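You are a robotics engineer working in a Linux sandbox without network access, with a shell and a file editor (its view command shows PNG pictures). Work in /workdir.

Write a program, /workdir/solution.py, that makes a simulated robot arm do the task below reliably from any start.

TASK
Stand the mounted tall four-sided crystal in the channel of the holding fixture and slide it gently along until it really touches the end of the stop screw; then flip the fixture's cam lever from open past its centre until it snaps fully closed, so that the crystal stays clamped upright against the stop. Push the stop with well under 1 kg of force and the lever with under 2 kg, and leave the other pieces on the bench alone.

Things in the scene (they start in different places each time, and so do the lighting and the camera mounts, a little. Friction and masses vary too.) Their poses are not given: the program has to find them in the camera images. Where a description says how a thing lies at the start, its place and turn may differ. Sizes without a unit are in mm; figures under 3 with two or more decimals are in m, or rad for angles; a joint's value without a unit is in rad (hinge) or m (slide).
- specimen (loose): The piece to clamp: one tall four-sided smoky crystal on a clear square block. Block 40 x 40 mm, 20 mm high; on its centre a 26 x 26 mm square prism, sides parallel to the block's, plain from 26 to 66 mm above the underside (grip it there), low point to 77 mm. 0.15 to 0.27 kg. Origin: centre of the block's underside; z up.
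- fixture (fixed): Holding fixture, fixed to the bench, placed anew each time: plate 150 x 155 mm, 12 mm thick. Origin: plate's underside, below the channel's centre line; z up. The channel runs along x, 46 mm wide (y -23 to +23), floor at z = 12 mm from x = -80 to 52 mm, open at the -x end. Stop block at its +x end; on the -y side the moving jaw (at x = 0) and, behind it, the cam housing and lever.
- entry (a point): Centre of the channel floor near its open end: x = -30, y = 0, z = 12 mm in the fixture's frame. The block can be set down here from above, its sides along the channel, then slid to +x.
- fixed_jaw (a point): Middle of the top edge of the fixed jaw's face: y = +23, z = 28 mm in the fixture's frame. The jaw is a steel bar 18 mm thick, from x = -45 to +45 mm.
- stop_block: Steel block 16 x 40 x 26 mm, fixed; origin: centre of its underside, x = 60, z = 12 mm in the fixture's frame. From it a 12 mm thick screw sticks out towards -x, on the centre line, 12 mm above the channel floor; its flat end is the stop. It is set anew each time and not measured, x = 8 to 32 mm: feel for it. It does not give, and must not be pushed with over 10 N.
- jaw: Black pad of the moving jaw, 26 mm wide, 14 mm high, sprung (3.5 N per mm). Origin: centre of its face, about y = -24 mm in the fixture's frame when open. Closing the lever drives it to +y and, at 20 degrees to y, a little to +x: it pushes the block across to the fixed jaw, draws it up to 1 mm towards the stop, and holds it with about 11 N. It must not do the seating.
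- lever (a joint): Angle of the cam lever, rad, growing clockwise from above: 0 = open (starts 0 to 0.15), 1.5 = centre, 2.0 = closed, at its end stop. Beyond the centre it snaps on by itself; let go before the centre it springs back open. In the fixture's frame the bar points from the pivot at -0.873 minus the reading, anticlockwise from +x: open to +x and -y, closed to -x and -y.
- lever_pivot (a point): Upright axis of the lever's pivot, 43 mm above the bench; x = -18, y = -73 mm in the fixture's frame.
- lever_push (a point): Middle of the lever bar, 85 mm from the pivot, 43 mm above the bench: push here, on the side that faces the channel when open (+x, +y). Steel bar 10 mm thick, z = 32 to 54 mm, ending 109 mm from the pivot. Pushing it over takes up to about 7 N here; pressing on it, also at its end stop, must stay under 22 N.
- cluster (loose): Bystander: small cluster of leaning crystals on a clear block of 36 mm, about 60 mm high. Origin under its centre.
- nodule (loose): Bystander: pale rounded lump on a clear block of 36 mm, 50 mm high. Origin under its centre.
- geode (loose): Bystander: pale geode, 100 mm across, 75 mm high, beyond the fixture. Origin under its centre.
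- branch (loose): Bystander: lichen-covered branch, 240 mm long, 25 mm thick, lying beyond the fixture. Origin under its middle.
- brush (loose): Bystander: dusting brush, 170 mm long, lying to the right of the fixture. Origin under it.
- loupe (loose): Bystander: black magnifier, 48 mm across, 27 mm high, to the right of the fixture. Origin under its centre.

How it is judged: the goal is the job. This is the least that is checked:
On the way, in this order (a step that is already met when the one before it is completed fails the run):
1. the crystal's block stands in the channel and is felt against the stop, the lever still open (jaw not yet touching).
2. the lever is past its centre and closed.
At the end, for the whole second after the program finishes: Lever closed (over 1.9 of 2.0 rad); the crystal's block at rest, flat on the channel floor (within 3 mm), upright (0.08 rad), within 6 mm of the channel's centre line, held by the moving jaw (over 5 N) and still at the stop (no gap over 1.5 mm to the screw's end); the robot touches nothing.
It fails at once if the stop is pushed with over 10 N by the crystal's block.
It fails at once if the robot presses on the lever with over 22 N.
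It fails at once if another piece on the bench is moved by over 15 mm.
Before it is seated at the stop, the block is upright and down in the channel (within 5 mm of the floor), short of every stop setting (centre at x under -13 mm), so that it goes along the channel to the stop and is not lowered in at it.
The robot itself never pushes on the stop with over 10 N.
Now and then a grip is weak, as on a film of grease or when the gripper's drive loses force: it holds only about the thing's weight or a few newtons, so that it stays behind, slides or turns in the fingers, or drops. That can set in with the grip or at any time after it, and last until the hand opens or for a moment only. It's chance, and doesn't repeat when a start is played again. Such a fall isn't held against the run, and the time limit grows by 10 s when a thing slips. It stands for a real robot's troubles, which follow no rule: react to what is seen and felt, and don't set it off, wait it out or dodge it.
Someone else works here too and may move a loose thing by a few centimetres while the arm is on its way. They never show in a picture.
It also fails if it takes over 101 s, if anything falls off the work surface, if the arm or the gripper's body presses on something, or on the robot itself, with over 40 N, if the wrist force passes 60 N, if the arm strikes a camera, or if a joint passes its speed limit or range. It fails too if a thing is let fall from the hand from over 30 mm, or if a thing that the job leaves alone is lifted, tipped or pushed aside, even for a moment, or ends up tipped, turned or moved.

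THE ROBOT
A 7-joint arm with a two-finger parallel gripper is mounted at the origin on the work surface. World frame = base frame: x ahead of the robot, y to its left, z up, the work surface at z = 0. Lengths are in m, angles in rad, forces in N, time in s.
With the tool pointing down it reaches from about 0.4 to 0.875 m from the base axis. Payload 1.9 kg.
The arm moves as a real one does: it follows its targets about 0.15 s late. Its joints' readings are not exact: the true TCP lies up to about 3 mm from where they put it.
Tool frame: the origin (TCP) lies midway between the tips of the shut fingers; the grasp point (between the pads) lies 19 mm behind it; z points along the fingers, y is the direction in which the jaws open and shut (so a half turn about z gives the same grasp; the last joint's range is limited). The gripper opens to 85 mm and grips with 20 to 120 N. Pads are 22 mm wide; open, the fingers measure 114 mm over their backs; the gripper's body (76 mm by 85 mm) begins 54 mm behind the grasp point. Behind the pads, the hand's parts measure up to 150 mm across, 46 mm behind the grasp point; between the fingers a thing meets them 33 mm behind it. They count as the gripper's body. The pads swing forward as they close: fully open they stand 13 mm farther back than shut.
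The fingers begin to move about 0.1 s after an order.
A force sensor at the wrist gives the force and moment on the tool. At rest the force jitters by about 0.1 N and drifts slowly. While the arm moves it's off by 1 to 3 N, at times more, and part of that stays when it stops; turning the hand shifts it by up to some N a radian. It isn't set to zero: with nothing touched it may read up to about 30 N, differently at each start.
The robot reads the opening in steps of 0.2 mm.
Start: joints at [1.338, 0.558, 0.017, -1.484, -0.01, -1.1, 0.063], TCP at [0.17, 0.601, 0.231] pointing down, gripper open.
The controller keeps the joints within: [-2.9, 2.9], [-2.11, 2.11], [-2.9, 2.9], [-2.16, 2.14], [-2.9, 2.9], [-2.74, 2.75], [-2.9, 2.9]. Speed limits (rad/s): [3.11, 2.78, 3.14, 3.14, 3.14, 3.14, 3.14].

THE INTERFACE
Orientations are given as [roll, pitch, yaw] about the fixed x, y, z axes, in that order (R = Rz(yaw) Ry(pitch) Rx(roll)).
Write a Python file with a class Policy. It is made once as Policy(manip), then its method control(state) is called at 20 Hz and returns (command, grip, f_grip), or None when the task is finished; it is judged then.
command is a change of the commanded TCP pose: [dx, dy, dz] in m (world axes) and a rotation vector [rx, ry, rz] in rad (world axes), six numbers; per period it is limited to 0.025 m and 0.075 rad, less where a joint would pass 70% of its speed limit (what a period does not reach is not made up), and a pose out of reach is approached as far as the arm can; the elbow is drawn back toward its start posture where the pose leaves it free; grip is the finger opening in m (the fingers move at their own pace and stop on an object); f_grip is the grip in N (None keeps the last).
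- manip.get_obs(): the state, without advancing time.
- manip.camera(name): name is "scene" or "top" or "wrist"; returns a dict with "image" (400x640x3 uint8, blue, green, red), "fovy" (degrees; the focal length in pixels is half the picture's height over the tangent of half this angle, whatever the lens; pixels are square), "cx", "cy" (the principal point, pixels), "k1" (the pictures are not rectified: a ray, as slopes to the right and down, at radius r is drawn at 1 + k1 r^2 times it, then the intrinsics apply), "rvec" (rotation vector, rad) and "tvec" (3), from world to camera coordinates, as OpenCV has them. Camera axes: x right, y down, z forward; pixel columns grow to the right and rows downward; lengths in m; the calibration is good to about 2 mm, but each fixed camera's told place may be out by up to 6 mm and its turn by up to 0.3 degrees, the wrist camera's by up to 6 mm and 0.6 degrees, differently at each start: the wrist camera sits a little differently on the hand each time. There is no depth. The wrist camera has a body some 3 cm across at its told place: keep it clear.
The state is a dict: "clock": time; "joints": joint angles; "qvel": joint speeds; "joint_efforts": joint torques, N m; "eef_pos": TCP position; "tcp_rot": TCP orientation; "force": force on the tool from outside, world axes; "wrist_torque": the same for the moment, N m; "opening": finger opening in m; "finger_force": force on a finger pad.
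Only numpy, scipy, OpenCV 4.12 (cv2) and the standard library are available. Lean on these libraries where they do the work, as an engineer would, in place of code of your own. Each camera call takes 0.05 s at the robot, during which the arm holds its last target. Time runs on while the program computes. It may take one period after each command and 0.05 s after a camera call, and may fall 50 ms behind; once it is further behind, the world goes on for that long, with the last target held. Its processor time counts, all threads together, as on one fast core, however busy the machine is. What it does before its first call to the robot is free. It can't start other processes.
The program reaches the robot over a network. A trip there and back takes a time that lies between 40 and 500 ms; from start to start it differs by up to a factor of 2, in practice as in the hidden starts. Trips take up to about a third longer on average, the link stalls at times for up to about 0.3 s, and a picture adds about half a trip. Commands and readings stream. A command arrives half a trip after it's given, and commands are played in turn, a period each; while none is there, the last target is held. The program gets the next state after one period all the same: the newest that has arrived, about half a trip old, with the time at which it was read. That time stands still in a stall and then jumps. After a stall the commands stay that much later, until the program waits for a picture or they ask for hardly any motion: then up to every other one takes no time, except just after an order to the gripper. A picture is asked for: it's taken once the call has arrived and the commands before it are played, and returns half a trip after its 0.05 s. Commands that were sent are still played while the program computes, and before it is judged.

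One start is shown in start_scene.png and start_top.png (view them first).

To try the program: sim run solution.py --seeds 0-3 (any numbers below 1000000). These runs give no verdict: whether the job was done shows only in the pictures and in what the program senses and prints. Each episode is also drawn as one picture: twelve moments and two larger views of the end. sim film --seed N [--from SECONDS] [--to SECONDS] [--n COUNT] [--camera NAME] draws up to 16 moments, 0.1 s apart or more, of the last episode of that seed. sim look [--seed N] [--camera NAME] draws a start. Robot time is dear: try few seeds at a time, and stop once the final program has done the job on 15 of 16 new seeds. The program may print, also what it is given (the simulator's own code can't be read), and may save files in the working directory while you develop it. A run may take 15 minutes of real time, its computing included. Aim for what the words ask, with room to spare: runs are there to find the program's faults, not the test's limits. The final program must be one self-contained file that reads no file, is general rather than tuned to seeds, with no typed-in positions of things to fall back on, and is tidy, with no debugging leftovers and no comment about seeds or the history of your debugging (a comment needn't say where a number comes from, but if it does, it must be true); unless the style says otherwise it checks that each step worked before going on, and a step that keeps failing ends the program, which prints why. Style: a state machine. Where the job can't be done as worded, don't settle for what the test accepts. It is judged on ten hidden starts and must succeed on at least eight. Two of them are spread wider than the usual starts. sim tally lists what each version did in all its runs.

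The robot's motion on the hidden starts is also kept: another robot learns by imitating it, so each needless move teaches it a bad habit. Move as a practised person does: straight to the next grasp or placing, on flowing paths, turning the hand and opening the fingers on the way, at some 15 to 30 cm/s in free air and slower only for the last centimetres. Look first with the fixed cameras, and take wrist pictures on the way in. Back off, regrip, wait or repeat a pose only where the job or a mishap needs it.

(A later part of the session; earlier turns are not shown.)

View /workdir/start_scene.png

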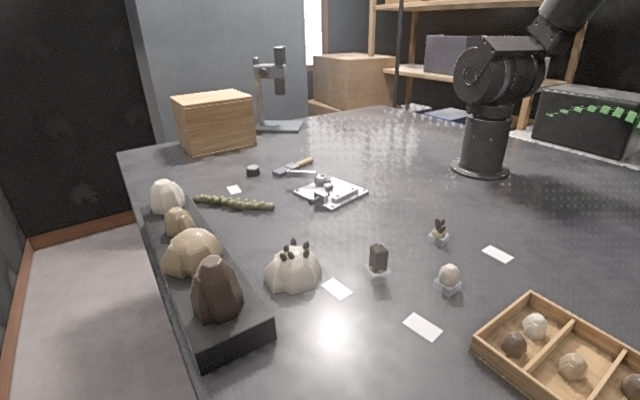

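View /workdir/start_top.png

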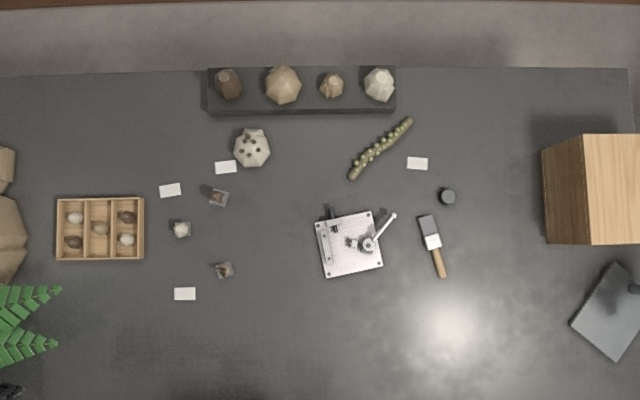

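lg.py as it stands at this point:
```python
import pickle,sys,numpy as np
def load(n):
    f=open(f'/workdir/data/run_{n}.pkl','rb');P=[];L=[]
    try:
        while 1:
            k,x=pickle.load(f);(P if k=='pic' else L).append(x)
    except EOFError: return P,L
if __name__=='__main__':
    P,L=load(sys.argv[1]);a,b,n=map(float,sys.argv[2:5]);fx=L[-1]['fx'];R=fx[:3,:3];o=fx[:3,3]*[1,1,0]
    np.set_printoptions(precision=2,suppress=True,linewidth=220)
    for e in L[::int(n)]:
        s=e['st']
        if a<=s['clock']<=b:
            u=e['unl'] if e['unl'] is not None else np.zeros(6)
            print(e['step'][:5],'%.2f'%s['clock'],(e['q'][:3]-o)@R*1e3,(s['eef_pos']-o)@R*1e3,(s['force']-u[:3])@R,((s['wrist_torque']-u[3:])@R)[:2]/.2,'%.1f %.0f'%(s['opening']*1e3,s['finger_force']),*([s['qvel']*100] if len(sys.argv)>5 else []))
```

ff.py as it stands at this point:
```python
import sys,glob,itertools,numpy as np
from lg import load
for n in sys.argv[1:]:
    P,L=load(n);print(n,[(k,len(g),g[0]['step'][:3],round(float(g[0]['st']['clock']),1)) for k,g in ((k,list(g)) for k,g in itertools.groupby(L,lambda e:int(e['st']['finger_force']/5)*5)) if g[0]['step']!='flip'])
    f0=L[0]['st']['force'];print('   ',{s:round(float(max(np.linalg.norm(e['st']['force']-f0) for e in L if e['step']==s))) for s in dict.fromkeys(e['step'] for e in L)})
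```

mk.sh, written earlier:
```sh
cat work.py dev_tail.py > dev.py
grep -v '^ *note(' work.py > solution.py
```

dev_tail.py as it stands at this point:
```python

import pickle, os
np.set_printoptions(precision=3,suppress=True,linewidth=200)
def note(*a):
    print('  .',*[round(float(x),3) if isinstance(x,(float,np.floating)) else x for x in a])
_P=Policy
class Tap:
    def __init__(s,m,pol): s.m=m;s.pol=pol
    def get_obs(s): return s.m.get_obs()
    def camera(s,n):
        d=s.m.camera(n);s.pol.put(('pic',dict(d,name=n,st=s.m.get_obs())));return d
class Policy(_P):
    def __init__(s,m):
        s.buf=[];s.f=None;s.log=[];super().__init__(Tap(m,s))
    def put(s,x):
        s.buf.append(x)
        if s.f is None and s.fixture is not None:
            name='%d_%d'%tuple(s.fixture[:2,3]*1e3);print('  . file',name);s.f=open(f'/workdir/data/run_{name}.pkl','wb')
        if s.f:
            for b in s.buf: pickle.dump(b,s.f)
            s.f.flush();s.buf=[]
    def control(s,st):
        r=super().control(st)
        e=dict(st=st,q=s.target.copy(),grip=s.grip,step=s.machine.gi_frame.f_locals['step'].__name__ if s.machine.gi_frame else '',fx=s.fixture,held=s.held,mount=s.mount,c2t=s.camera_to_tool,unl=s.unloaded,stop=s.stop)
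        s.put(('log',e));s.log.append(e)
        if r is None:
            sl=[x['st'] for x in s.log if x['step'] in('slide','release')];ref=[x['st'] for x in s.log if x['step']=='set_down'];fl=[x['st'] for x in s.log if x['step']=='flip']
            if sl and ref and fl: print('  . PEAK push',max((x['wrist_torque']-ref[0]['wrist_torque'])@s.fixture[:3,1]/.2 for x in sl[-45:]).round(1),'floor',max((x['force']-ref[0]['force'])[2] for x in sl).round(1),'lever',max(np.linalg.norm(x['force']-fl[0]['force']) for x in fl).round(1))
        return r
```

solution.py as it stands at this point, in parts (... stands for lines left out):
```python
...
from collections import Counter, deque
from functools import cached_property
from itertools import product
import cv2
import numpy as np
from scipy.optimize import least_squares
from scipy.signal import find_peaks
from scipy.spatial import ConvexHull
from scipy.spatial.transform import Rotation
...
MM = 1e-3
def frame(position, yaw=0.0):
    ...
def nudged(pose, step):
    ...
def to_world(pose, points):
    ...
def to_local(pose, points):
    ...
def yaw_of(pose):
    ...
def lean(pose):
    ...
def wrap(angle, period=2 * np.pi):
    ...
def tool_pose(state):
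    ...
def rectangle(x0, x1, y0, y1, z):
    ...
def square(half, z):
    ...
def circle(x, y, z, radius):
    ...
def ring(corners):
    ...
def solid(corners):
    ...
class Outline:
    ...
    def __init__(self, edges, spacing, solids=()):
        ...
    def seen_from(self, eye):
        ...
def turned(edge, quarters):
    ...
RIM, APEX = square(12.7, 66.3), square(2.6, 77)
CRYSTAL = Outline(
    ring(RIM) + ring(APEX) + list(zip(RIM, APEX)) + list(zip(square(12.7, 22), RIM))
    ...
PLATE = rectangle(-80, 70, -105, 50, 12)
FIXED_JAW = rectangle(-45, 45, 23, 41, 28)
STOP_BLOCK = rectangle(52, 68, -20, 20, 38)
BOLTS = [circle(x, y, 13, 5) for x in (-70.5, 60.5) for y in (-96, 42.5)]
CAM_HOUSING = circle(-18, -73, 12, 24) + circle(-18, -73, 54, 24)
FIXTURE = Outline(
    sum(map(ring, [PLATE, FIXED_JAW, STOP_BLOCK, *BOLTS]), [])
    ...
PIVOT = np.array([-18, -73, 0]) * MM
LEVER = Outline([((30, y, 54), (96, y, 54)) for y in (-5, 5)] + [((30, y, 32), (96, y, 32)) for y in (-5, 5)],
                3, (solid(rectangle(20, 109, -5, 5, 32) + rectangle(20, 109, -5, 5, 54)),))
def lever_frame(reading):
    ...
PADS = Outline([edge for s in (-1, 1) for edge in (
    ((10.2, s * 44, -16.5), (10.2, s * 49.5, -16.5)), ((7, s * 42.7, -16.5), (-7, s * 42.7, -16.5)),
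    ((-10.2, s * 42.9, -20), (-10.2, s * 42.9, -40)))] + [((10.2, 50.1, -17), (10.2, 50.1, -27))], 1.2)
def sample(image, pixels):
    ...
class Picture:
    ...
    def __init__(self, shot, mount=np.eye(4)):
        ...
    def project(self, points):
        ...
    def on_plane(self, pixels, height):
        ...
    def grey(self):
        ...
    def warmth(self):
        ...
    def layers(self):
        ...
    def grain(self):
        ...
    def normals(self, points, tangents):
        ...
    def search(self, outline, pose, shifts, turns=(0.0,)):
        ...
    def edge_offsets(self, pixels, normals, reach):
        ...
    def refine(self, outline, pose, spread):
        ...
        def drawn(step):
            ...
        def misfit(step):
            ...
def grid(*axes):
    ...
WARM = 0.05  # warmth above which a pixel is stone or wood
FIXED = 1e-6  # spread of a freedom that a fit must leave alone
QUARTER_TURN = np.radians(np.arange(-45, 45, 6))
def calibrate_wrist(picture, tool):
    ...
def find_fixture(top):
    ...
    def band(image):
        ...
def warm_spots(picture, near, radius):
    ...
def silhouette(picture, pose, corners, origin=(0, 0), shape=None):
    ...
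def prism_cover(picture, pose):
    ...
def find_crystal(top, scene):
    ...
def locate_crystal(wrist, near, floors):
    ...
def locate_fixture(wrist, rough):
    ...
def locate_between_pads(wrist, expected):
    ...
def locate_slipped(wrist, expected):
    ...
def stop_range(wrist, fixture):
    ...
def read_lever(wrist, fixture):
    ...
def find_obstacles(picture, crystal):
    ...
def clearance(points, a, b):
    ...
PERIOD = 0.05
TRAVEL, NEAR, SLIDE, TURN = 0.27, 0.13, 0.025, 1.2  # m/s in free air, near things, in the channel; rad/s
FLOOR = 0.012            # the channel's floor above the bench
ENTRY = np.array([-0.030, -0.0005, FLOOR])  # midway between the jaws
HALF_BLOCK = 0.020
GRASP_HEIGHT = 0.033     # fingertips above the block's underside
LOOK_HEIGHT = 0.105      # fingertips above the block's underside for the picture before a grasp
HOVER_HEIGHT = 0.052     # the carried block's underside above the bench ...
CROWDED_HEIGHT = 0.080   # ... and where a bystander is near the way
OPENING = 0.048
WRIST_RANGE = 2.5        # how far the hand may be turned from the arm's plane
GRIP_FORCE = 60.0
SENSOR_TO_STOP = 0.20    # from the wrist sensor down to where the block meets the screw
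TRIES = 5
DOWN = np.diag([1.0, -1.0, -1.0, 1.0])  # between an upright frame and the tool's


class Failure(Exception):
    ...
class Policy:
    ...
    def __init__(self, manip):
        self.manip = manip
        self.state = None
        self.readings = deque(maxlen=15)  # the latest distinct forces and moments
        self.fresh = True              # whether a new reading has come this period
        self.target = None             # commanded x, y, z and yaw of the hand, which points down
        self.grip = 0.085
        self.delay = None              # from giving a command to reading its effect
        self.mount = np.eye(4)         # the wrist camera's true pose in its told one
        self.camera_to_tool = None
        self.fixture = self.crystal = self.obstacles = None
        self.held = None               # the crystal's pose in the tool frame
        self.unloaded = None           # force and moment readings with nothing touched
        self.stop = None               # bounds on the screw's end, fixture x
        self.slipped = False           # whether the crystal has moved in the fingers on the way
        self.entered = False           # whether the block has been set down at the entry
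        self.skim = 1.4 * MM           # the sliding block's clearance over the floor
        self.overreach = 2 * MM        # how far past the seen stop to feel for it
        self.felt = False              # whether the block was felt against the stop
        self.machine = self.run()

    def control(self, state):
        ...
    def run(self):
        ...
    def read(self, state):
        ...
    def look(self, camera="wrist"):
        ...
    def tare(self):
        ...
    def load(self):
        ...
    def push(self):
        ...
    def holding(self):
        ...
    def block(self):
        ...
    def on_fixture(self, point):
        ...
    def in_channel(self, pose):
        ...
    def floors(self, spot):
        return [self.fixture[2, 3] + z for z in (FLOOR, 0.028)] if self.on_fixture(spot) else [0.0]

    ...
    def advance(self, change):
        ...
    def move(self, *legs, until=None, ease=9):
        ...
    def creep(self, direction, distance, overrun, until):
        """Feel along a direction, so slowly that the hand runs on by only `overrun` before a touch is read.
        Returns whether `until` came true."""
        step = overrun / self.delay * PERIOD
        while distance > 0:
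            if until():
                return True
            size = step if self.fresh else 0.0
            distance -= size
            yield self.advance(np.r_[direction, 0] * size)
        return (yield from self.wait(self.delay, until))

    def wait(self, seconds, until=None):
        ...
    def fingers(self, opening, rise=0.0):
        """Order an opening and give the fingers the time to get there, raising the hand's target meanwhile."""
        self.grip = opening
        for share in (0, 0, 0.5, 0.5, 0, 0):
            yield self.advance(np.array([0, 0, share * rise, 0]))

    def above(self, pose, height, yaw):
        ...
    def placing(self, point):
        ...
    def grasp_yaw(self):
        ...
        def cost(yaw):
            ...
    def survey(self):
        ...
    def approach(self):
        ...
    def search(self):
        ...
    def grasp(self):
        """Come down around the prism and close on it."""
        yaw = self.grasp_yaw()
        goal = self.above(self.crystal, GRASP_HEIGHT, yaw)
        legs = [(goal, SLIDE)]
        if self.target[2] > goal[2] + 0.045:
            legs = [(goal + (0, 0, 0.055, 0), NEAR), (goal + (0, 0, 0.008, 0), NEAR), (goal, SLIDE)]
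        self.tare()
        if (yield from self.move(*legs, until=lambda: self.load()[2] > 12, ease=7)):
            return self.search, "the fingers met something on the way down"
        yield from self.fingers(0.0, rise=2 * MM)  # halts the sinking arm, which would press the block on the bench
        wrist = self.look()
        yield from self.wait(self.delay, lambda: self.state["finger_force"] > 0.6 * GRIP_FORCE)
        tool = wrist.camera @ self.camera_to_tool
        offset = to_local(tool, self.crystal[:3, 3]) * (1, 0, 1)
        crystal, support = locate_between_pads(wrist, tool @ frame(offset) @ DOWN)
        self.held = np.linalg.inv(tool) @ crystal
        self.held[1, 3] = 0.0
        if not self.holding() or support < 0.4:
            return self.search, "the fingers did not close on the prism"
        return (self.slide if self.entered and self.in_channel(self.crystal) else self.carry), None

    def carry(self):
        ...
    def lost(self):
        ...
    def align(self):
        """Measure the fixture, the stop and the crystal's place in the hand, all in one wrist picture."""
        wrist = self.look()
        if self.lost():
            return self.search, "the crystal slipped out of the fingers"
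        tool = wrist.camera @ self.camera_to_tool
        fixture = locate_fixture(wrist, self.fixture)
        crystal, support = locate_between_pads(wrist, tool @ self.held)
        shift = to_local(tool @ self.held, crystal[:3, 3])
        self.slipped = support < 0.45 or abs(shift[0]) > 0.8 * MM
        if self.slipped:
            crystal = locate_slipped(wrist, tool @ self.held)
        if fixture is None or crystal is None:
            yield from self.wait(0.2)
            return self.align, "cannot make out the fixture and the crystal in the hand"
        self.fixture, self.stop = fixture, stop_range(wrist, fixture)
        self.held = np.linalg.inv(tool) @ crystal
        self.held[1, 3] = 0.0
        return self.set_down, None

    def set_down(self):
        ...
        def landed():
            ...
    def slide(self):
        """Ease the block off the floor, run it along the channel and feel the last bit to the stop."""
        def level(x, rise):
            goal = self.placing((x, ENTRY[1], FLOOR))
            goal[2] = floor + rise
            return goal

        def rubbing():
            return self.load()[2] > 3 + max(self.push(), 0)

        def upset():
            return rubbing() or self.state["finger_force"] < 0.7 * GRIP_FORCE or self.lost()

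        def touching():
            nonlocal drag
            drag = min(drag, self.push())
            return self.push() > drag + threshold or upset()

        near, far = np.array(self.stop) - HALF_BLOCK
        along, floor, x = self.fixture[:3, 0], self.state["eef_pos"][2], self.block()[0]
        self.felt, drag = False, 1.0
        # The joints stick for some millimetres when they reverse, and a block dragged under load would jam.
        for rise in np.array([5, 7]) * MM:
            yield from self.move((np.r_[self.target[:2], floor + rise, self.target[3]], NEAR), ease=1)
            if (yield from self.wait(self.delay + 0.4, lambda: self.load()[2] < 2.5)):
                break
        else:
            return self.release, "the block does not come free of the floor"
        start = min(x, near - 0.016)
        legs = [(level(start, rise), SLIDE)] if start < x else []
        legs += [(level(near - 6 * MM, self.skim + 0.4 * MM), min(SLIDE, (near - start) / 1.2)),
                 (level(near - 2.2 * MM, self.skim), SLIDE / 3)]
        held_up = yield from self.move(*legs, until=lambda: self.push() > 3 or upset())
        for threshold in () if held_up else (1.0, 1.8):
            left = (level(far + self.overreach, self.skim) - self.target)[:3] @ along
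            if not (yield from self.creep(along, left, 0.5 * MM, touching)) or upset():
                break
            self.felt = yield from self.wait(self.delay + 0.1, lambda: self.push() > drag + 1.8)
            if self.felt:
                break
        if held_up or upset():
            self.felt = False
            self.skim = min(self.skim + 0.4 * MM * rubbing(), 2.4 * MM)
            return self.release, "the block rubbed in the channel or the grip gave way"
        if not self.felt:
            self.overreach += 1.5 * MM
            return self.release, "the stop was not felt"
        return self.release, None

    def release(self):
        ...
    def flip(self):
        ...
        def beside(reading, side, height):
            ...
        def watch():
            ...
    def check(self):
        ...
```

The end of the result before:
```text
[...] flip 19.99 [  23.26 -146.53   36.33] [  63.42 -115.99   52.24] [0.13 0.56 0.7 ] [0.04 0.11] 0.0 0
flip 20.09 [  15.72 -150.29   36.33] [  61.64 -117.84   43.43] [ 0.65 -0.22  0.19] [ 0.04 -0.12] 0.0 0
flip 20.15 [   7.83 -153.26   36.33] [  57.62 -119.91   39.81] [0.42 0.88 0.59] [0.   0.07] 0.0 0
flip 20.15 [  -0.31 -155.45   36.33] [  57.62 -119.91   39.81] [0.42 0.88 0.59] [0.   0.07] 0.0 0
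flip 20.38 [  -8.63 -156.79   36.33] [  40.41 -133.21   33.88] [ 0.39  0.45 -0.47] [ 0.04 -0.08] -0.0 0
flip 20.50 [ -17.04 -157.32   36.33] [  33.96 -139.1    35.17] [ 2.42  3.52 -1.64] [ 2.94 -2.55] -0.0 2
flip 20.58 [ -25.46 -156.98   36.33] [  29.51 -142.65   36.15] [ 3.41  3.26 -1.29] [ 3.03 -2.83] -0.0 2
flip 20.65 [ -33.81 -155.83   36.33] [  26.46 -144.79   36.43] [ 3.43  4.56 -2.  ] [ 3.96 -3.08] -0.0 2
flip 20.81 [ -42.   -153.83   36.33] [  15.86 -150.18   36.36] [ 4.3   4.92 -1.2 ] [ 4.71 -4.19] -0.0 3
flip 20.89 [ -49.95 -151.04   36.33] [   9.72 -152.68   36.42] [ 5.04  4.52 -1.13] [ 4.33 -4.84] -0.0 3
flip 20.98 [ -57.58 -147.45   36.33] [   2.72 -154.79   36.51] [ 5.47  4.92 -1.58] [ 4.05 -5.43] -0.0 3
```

```bash
cd /workdir; cat > kin.py <<'E'
import numpy as np,glob,cv2
from lg import load
from scipy.spatial.transform import Rotation as Ro
from scipy.optimize import least_squares
np.set_printoptions(precision=4,suppress=True,linewidth=200)
N=[f[9:-4] for f in glob.glob('data/run_*')];R={n:load(n)[1] for n in N}
S=[e['st'] for n in N for e in R[n][::6]]
Q=np.array([s['joints'] for s in S]);P=np.array([s['eef_pos'] for s in S]);O=Ro.from_euler('xyz',[s['tcp_rot'] for s in S])
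def fk(Q,p,sg):
    r=Ro.identity(len(Q));x=np.zeros((len(Q),3));J=[]
    for i in range(7):
        x=x+r.apply(p[3*i:3*i+3]);ax=np.array([0,0,1.] if i%2==0 else [0,1.,0])*sg[i];J.append((x,r.apply(ax)));r=r*Ro.from_rotvec(Q[:,i:i+1]*ax)
    return x+r.apply(p[21:24]),r,J
import itertools
best=min((np.std((fk(Q[::20],np.zeros(24),sg)[1].inv()*O[::20]).as_matrix(),0).sum(),sg) for sg in itertools.product((1,-1),repeat=7));sg=best[1]
p=least_squares(lambda p:np.r_[(fk(Q,p,sg)[0]-P).ravel(),1e-3*p],np.zeros(24)).x
off=(fk(Q[:1],p,sg)[1].inv()*O[:1])[0]
if __name__=='__main__':
  print(best,p.reshape(8,3),abs(fk(Q,p,sg)[0]-P).max())
  img=np.full((len(N)*230,1800,3),255,'u1')
  for k,n in enumerate(N):
    L=R[n];i1=[i for i,e in enumerate(L) if e['step']=='slide']
    if not i1: continue
    L=L[i1[0]:i1[0]+175];q=np.array([e['st']['joints'] for e in L]);t=np.array([e['st']['clock'] for e in L]);t-=t[0]
    x,r,J=fk(q,p,sg);u=L[0]['fx'][:3,0]
    cv2.putText(img,n+str(q[-1].round(2)),(0,k*230+20),0,.6,0)
    for j,c in zip(range(6),[(0,0,0),(255,0,0),(200,200,0),(0,160,0),(200,0,200),(0,0,255)]):
        arm=np.linalg.norm(np.cross(J[j][1],x-J[j][0]),axis=1).mean();v=np.diff(q[:,j])/np.maximum(np.diff(t),1e-3)*arm*1e3
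        cv2.polylines(img,[np.c_[t[1:]*200,k*230+115-np.clip(v,-11,11)*10].astype('i4')],0,c)
    f=np.array([(e['st']['wrist_torque']-e['unl'][3:])@e['fx'][:3,1]/.2 for e in L]);cv2.polylines(img,[np.c_[t*200,k*230+215-f*10].astype('i4')],0,(0,140,255),2)
  cv2.imwrite('m.png',img)
E
python3 kin.py
```

View /workdir/m.png

```text
(np.float64(1.4971368178017167e-15), (1, 1, 1, -1, 1, -1, 1)) [[ 0.     -0.      0.1507]
 [ 0.      0.045   0.1507]
 [ 0.      0.045   0.2549]
 [ 0.     -0.0349  0.2549]
 [-0.     -0.0349  0.1978]
 [ 0.     -0.027   0.1978]
 [-0.     -0.027   0.1612]
 [ 0.     -0.      0.1612]] 6.684058808659188e-07
```

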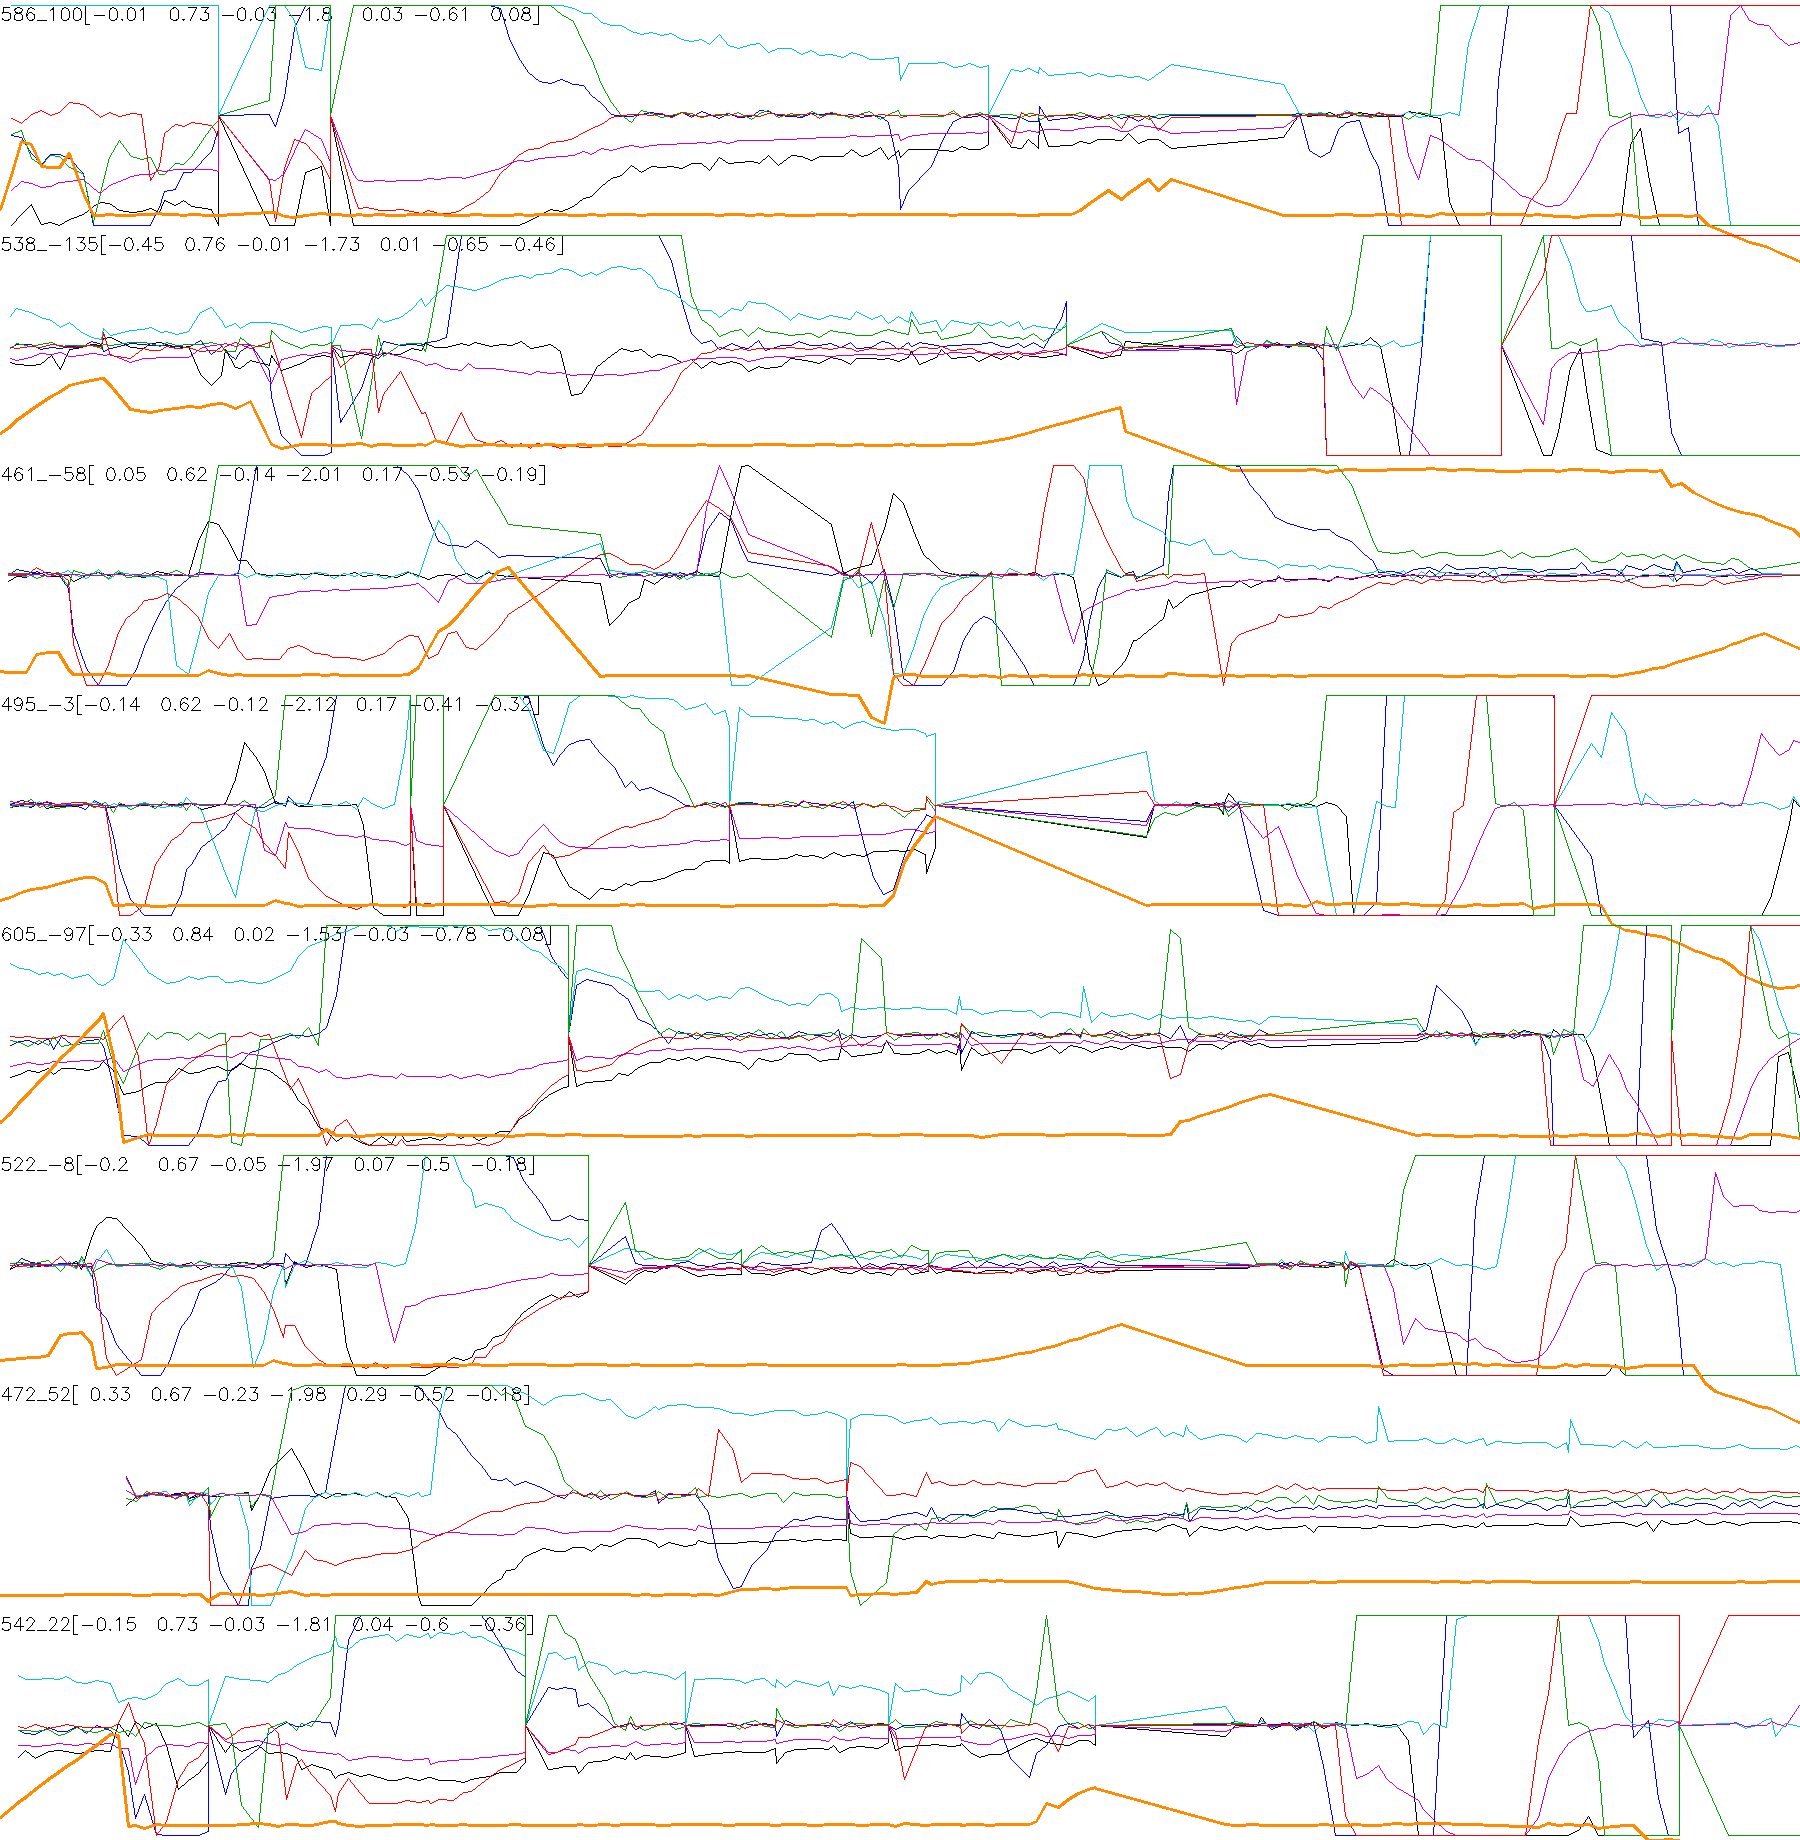

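```bash
cd /workdir; cat > exp2_tail.py <<'E'

_Q=Policy
class Policy(_Q):
    hs=[.050,.044,.038,.033];f=60
    def __init__(s,m):
        global GRASP_HEIGHT
        GRASP_HEIGHT=s.hs[0];s.k=0;s.force=60;super().__init__(m)
    def control(s,st):
        r=super().control(st)
        return r and (r[0],r[1],s.force)
    def set_down(s):
        global GRIP_FORCE
        s.force=GRIP_FORCE=20
        return (yield from super().set_down())
    def slide(s):
        global GRASP_HEIGHT
        floor=s.state['eef_pos'][2];near=s.stop[0]-.02
        def lv(x,r):
            g=s.placing((x,-.0005,FLOOR));g[2]=floor+r;return g
        yield from s.move((np.r_[s.target[:2],floor+.006,s.target[3]],NEAR),ease=1)
        yield from s.wait(.7)
        yield from s.move((lv(min(s.block()[0],near-.012),.005),.025),(lv(near-.002,.0025),.012))
        T=[]
        def u(): T.append((round(s.block()[0]*1e3-near*1e3,1),round(s.push(),1),round(s.load()[2],1),round(s.state['finger_force'])));return s.push()>7.5
        yield from s.creep(s.fixture[:3,0],.0048,.0005,u)
        print('H',s.hs[s.k],' '.join('%.1f:%.1f/%.1f/%d'%t for t in T[::4]))
        s.k+=1
        if s.k==len(s.hs): return None,None
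        GRASP_HEIGHT=s.hs[s.k]
        return s.release,None
E
cat work.py dev_tail.py exp2_tail.py > exp.py; sim run exp.py --seeds 7 | grep -v STATE; python3 ff.py 586_100
```

```text
seed 7: ran (47.7 s, 0.44 s of it while the program computed)
  peaks (forces smoothed over 0.04 s; joint_speed as a share of its limit): {'wrist_N': 31.89, 'joint_speed': 0.16}
  printed:
      . delay 0.502
      . file 586_100
      . sighted [0.567 0.215 0.   ] 0.834 0.833
      . moved [0.796 4.855 0.   ] -1.312
      . grip 0.025 62.209 [-0.324 -0.    49.96 ] [-0.181  0.    49.96 ] 0.608
      . carry [0.567 0.215 0.102 0.396] 0.068
      . fixture [0.588 0.105 0.   ] [0.587 0.101 0.   ] 0.687
      . held [0.136 0.423 0.   ] 0.673
      . stop [24.7] 0.604
      . floor True [-30.378  -0.538  11.734] [-1.367  0.628  7.083  0.124  0.236 -0.003]
    H 0.05 -7.0:0.0/-0.5/59 -4.6:0.1/-0.1/59 -2.5:-0.0/-0.2/59 -1.9:-0.0/-0.1/59 -1.8:0.1/-0.3/59 -1.6:0.0/-0.1/59 -1.5:0.1/-0.4/59 -1.4:0.0/-0.3/59 -1.4:0.0/-0.4/59 -1.2:0.0/-0.2/59 -0.1:-0.0/-0.1/59 0.2:-0.0/-0.2/59 0.3:0.0/-0.2/59 0.0:0.0/-0.2/59 0.2:0.0/-0.3/59 0.2:-0.0/-0.3/59 0.4:0.0/-0.3/59 0.2:0.0/-0.3/59 0.6:2.6/-1.1/59 0.7:4.2/-2.0/59 0.8:6.2/-0.5/59 0.8:5.5/-0.7/59
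      . released [ 3.909 -0.319 12.   ] 0.133 0.819 0.191
      . grip 0.026 25.22 [-0.714 -0.    44.42 ] [-0.668  0.    44.42 ] 0.663
    H 0.044 -6.6:-0.1/-1.9/24 -3.5:-0.0/-1.7/24 -2.0:0.0/-1.7/24 -1.7:0.1/-1.8/24 -1.4:0.0/-1.8/24 -1.5:0.1/-1.7/24 -1.4:0.0/-1.7/24 -1.1:0.0/-1.8/24 -0.8:0.0/-1.8/24 -0.5:-0.0/-1.6/24 -0.3:0.0/-1.6/24 -0.2:0.0/-1.4/24 0.1:-0.0/-1.1/24 0.2:-0.0/-1.0/24 0.3:0.7/-0.9/24 0.3:1.7/-0.3/24 0.4:2.6/-0.0/25 0.5:4.3/1.1/25 0.5:5.8/1.8/25 0.6:6.2/2.1/25 0.6:6.7/2.4/25 0.6:7.1/2.5/25
      . released [ 3.944 -0.081 12.   ] 0.065 0.774 0.156
      . grip 0.026 28.438 [-1.549 -0.    38.366] [-1.414  0.    38.366] 0.618
    H 0.038 -6.3:-0.0/-1.7/28 -3.0:-0.0/-1.9/28 -2.0:-0.0/-2.0/28 -1.8:0.0/-1.9/28 -1.6:-0.0/-1.8/28 -1.4:-0.0/-1.9/28 -1.1:-0.1/-1.9/28 -0.9:-0.1/-1.8/28 -0.7:-0.1/-1.9/28 -0.5:-0.0/-1.9/28 -0.2:-0.0/-1.7/28 -0.2:-0.0/-2.0/28 -0.0:-0.0/-1.7/28 0.3:0.0/-1.7/28 0.5:0.0/-1.9/28 0.5:0.6/-1.6/28 0.5:1.3/-1.3/28 0.6:2.6/-0.5/28 0.6:4.2/0.2/29 0.7:5.5/1.0/29 0.7:6.0/1.2/29 0.7:6.4/1.4/29 0.8:7.2/1.6/29 0.9:7.9/2.3/29
      . released [ 3.87  -1.095 12.   ] 0.657 0.769 0.23
      . grip 0.026 28.689 [-0.96  -0.    33.309] [-0.855  0.    33.309] 0.593
    H 0.033 -5.9:0.1/-2.0/28 -3.0:-0.0/-2.3/28 -1.9:0.0/-2.4/28 -2.0:-0.0/-2.2/28 -1.6:0.0/-2.0/28 -1.4:0.1/-2.3/28 -1.1:0.1/-1.9/28 -0.9:0.0/-2.1/28 -0.7:0.0/-2.1/28 -0.6:0.1/-2.1/28 -0.3:0.1/-2.1/28 -0.2:0.1/-2.3/28 -0.1:0.1/-2.4/28 0.1:0.1/-2.4/28 0.3:0.0/-2.1/28 0.4:0.4/-1.9/28 0.4:1.2/-1.3/28 0.4:2.4/-0.7/28 0.5:4.0/0.1/28 0.5:5.6/1.1/28 0.5:6.2/1.3/29 0.5:6.8/1.6/29 0.5:7.3/2.1/29
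    Done: the crystal is clamped against the stop.
seed 7 drawn, picture: /workdir/pics/film_33_7.png
1 run
586_100 [(0, 80, 'app', 0.0), (60, 10, 'car', 6.7), (55, 48, 'car', 7.2), (60, 9, 'sli', 10.1), (55, 162, 'sli', 10.6), (0, 19, 'gra', 19.1), (25, 8, 'sli', 20.6), (20, 136, 'sli', 21.0), (0, 20, 'gra', 28.2), (25, 148, 'sli', 29.8), (0, 20, 'gra', 37.6), (25, 141, 'sli', 39.1)]
    {'approach': 3, 'grasp': 9, 'carry': 28, 'set_down': 3, 'slide': 33, 'release': 10, '': 8}
```

```bash
cd /workdir; python3 - <<'E'
s=open('work.py').read()
def rep(a,b,new):
    global s
    i=s.index(a);j=s.index(b,i);s=s[:i]+new+s[j:]
def sub(a,b):
    global s
    assert a in s,a
    s=s.replace(a,b)
sub("GRIP_FORCE = 60.0","GRIP_FORCE = 40.0")
sub("(0, 0, 0.5, 0.5, 0, 0)","(0.5, 0.5, 0, 0, 0, 0)")
sub("            size = step if self.fresh else 0.0\n","""            lead = (self.target[:3] - self.state["eef_pos"]) @ direction
            size = step if self.fresh and lead < overrun + 1.5 * MM else 0.0  # no running ahead of a late link
""")
sub('''        step = overrun / self.delay * PERIOD
        while distance > 0:''','''        step = overrun / self.delay * PERIOD
        end = self.state["clock"] + 3 + 1.5 * distance / step * PERIOD
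        while distance > 0 and self.state["clock"] < end:''')
sub('''        return [self.fixture[2, 3] + z for z in (FLOOR, 0.028)] if self.on_fixture(spot) else [0.0]''','''        return self.fixture[2, 3] + np.array((FLOOR, 0.028) if self.on_fixture(spot) else (0.0,))''')
sub("(self.slide if self.entered and","(self.unload if self.entered and")
rep("        self.slipped = support","        near, far = np.array",'''        slipped = support < 0.4 or abs(shift[0]) > 0.7 * MM
        if slipped:
            crystal = locate_slipped(wrist, tool @ self.held)
        if fixture is None or crystal is None:
            yield from self.wait(0.2)
            return self.align, "cannot make out the fixture and the crystal in the hand"
        # The block was picked up from the same bench, so it shares the error in the fixture's height.
        sight = to_world(crystal, (0, 0, 0.04)) - wrist.eye
        crystal[:3, 3] += sight / sight[2] * (fixture - self.fixture)[2, 3]
        self.fixture, self.stop = fixture, stop_range(wrist, fixture)
        self.held = np.linalg.inv(tool) @ crystal
        self.held[1, 3] = 0.0
        self.tare()
        if slipped:
            return self.set_down, "the crystal has shifted in the fingers"
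        return self.slide, None

    def set_down(self):
        """Feel for the channel's floor with a crystal that has shifted, so that it can be taken afresh."""
        def landed():
            self.tare()
            return self.load()[2] > 2.0 or self.lost()

        doubt = 5 * MM
        down = self.placing(ENTRY + (0, 0, HALF_BLOCK * np.sin(lean(DOWN @ self.held)) + doubt))
        over = np.r_[down[:2], self.target[2], down[3]]
        if not (yield from self.move((over, NEAR), (down, SLIDE), until=lambda: self.load()[2] > 5 or self.lost())):
            yield from self.creep(np.array([0, 0, -1]), 1.6 * doubt, 0.7 * MM, landed)
        note("floor", self.block() * 1e3, self.load())
        self.entered, self.felt = True, False
        return self.release, None

    def unload(self):
        """Ease a block that was gripped in the channel off the floor: dragged under load it would jam."""
        floor = self.state["eef_pos"][2]
        for rise in (5 * MM, 7 * MM):  # the joints stick for some millimetres when they reverse
            yield from self.move((np.r_[self.target[:2], floor + rise, self.target[3]], NEAR), ease=1)
            if (yield from self.wait(self.delay + 0.5, lambda: self.state["eef_pos"][2] > floor + 1.5 * MM)):
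                yield from self.wait(0.2)
                self.tare()
                return self.slide, None
        return self.release, "the block does not come free of the floor"

    def slide(self):
        """Lower the block between the jaws, run it along the channel and feel the last bit to the stop."""
        def level(x, rise):
            return self.placing((x, ENTRY[1], FLOOR + rise))

        def rubbing():
            return self.load()[2] > 3 + max(self.push(), 0)

        def upset():
            return rubbing() or self.state["finger_force"] < 0.7 * GRIP_FORCE or self.lost()

        def touching():
            nonlocal drag
            drag = min(drag, self.push())
            return self.push() > drag + threshold or upset()

''')
rep("        along, floor, x =","        for threshold in ()",'''        along, (x, _, z) = self.fixture[:3, 0], self.block()
        self.felt, drag = False, 1.0
        if z > FLOOR + 0.02:
            start = ENTRY[0]
            legs = [(level(start, 0.024), 0.09), (level(start, 0.009), 0.09), (level(start, 0.004), SLIDE)]
        else:
            start = min(x, near - 0.016)
            legs = [(level(start, 0.0045), SLIDE)]
        legs += [(level(near - 7 * MM, self.skim + 0.6 * MM), min(SLIDE, (near - start) / 1.2)),
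                 (level(near - 3.4 * MM, self.skim), SLIDE / 3)]
        held_up = yield from self.move(*legs, until=lambda: self.push() > 3 or upset(), ease=7)
''')
sub('''        note("stop felt"''','''        if self.block()[2] > FLOOR + 0.01 and not self.lost():
            yield from self.move((self.placing((*ENTRY[:2], HOVER_HEIGHT)), NEAR), ease=3)
            return self.align, "the block was disturbed on its way into the channel"
        self.entered = True
        note("stop felt"''')
sub("self.skim = 1.4 * MM","self.skim = 1.6 * MM")
rep("        self.slipped = False","        self.entered = False","")
sub("whether the block has been set down at the entry","whether the block has come down at the entry")
open('work.py','w').write(s)
E
sed -i "s/ref=\[x\['st'\] for x in s.log if x\['step'\]=='set_down'\]/ref=sl[2:]/" dev_tail.py; sed -i "s/fl\[0\]\['force'\]/fl[3]['force']/" dev_tail.py
sh mk.sh; sim run dev.py --seeds 6,9-11 | grep -v -E "STATE|\. fixture|delay"
```

```text
seed 6: ran (25.37 s, 0.56 s of it while the program computed)
  peaks (forces smoothed over 0.04 s; joint_speed as a share of its limit): {'wrist_N': 23.16, 'joint_speed': 0.18}
  printed:
      . file 495_-3
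      . sighted [ 0.624  0.161 -0.   ] 0.854 0.853
      . moved [ 3.666  5.442 -0.   ] 0.589
      . grip 0.026 41.7 [-0.03  -0.    32.958] [-0.644  0.    32.958] 0.673
      . carry [0.624 0.161 0.085 0.482] 0.082
      . held [0.066 0.438 0.   ] 0.673
      . stop [29.6] 0.536
      . stop felt True [ 8.814 -0.27  13.622] 9.0 2.157 -0.163 [-1.685 -0.192  0.991  0.04   0.43   0.004] 39.418
      . released [ 8.448  0.594 12.   ] -1.95 0.535 0.552
      . lever 2.01 0.479
      . final [ 9.786  2.885 12.   ] -0.786 0.834
    Done: the crystal is clamped against the stop.
      . PEAK push 7.0 floor 3.8 lever 10.9
seed 9: ran (22.17 s, 0.55 s of it while the program computed)
  peaks (forces smoothed over 0.04 s; joint_speed as a share of its limit): {'wrist_N': 21.19, 'joint_speed': 0.16}; upsets: ['specimen was moved 22 mm at 3.7 s']
  printed:
      . file 489_-57
      . sighted [0.483 0.272 0.   ] 0.825 0.819
      . moved [-27.191  -7.074   0.   ] 0.788
      . grip 0.026 43.768 [-0.285  0.    33.341] [-0.864  0.    33.341] 0.625
      . carry [0.483 0.272 0.113 0.642] 0.018
      . held [-0.069  0.206  0.   ] 0.55
      . stop [24.5] 0.458
      . stop felt True [ 3.384 -0.356 14.038] 3.9 1.838 -0.082 [-1.177  0.28   0.028  0.051  0.37  -0.012] 41.105
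      . released [ 3.11  -0.263 12.   ] -0.474 0.7 0.79
      . lever 2.02 0.534
      . final [ 3.359  3.715 12.   ] 0.541 0.795
    Done: the crystal is clamped against the stop.
      . PEAK push 4.0 floor 1.3 lever 9.9
seed 10: ran (24.87 s, 0.61 s of it while the program computed)
  peaks (forces smoothed over 0.04 s; joint_speed as a share of its limit): {'wrist_N': 9.75, 'joint_speed': 0.16}
  printed:
      . file 504_-127
      . sighted [0.459 0.352 0.   ] 0.854 0.835
      . moved [-0.78   2.275  0.   ] -1.395
      . grip 0.026 39.856 [-0.234 -0.    33.941] [-0.711  0.    33.941] 0.633
      . carry [0.459 0.352 0.114 1.389] 0.001
      . held [ 0.189 -0.169  0.   ] 0.628
      . stop [16.8] 0.472
      . stop felt True [-3.67  -0.286 13.582] -3.8 1.83 -0.029 [-2.122  0.204  1.     0.058  0.362  0.014] 39.451
      . released [-4.668 -0.19  12.   ] -0.03 0.653 0.868
      . lever 2.0 0.516
      . final [-3.185  3.258 12.   ] -0.615 0.841
    Done: the crystal is clamped against the stop.
      . PEAK push 3.5 floor 1.8 lever 10.3
seed 11: ran (25.82 s, 0.51 s of it while the program computed)
  peaks (forces smoothed over 0.04 s; joint_speed as a share of its limit): {'wrist_N': 24.61, 'joint_speed': 0.2}
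  printed:
      . file 520_-1
      . sighted [0.54  0.121 0.   ] 0.853 0.852
      . moved [7.135 7.012 0.   ] -1.796
      . grip 0.026 44.098 [-0.333  0.    33.223] [-1.564  0.    33.223] 0.575
      . carry [0.54  0.121 0.085 0.649] 0.069
      . held [0.38  0.243 0.   ] 0.7
      . stop [12.3] 0.475
      . stop felt True [-7.79  -0.245 13.586] -8.3 1.816 -0.09 [-0.988  0.606  0.236  0.092  0.351 -0.003] 41.102
      . released [-8.243 -0.554 12.   ] 0.699 0.59 -0.057
      . lever 2.01 0.533
      . final [-7.612  4.07  12.   ] -0.688 0.687
    Done: the crystal is clamped against the stop.
      . PEAK push 4.1 floor 1.4 lever 9.7
seed 6 drawn, picture: /workdir/pics/film_37_6.png
seed 9 drawn, picture: /workdir/pics/film_37_9.png
seed 10 drawn, picture: /workdir/pics/film_37_10.png
seed 11 drawn, picture: /workdir/pics/film_37_11.png
4 run
```

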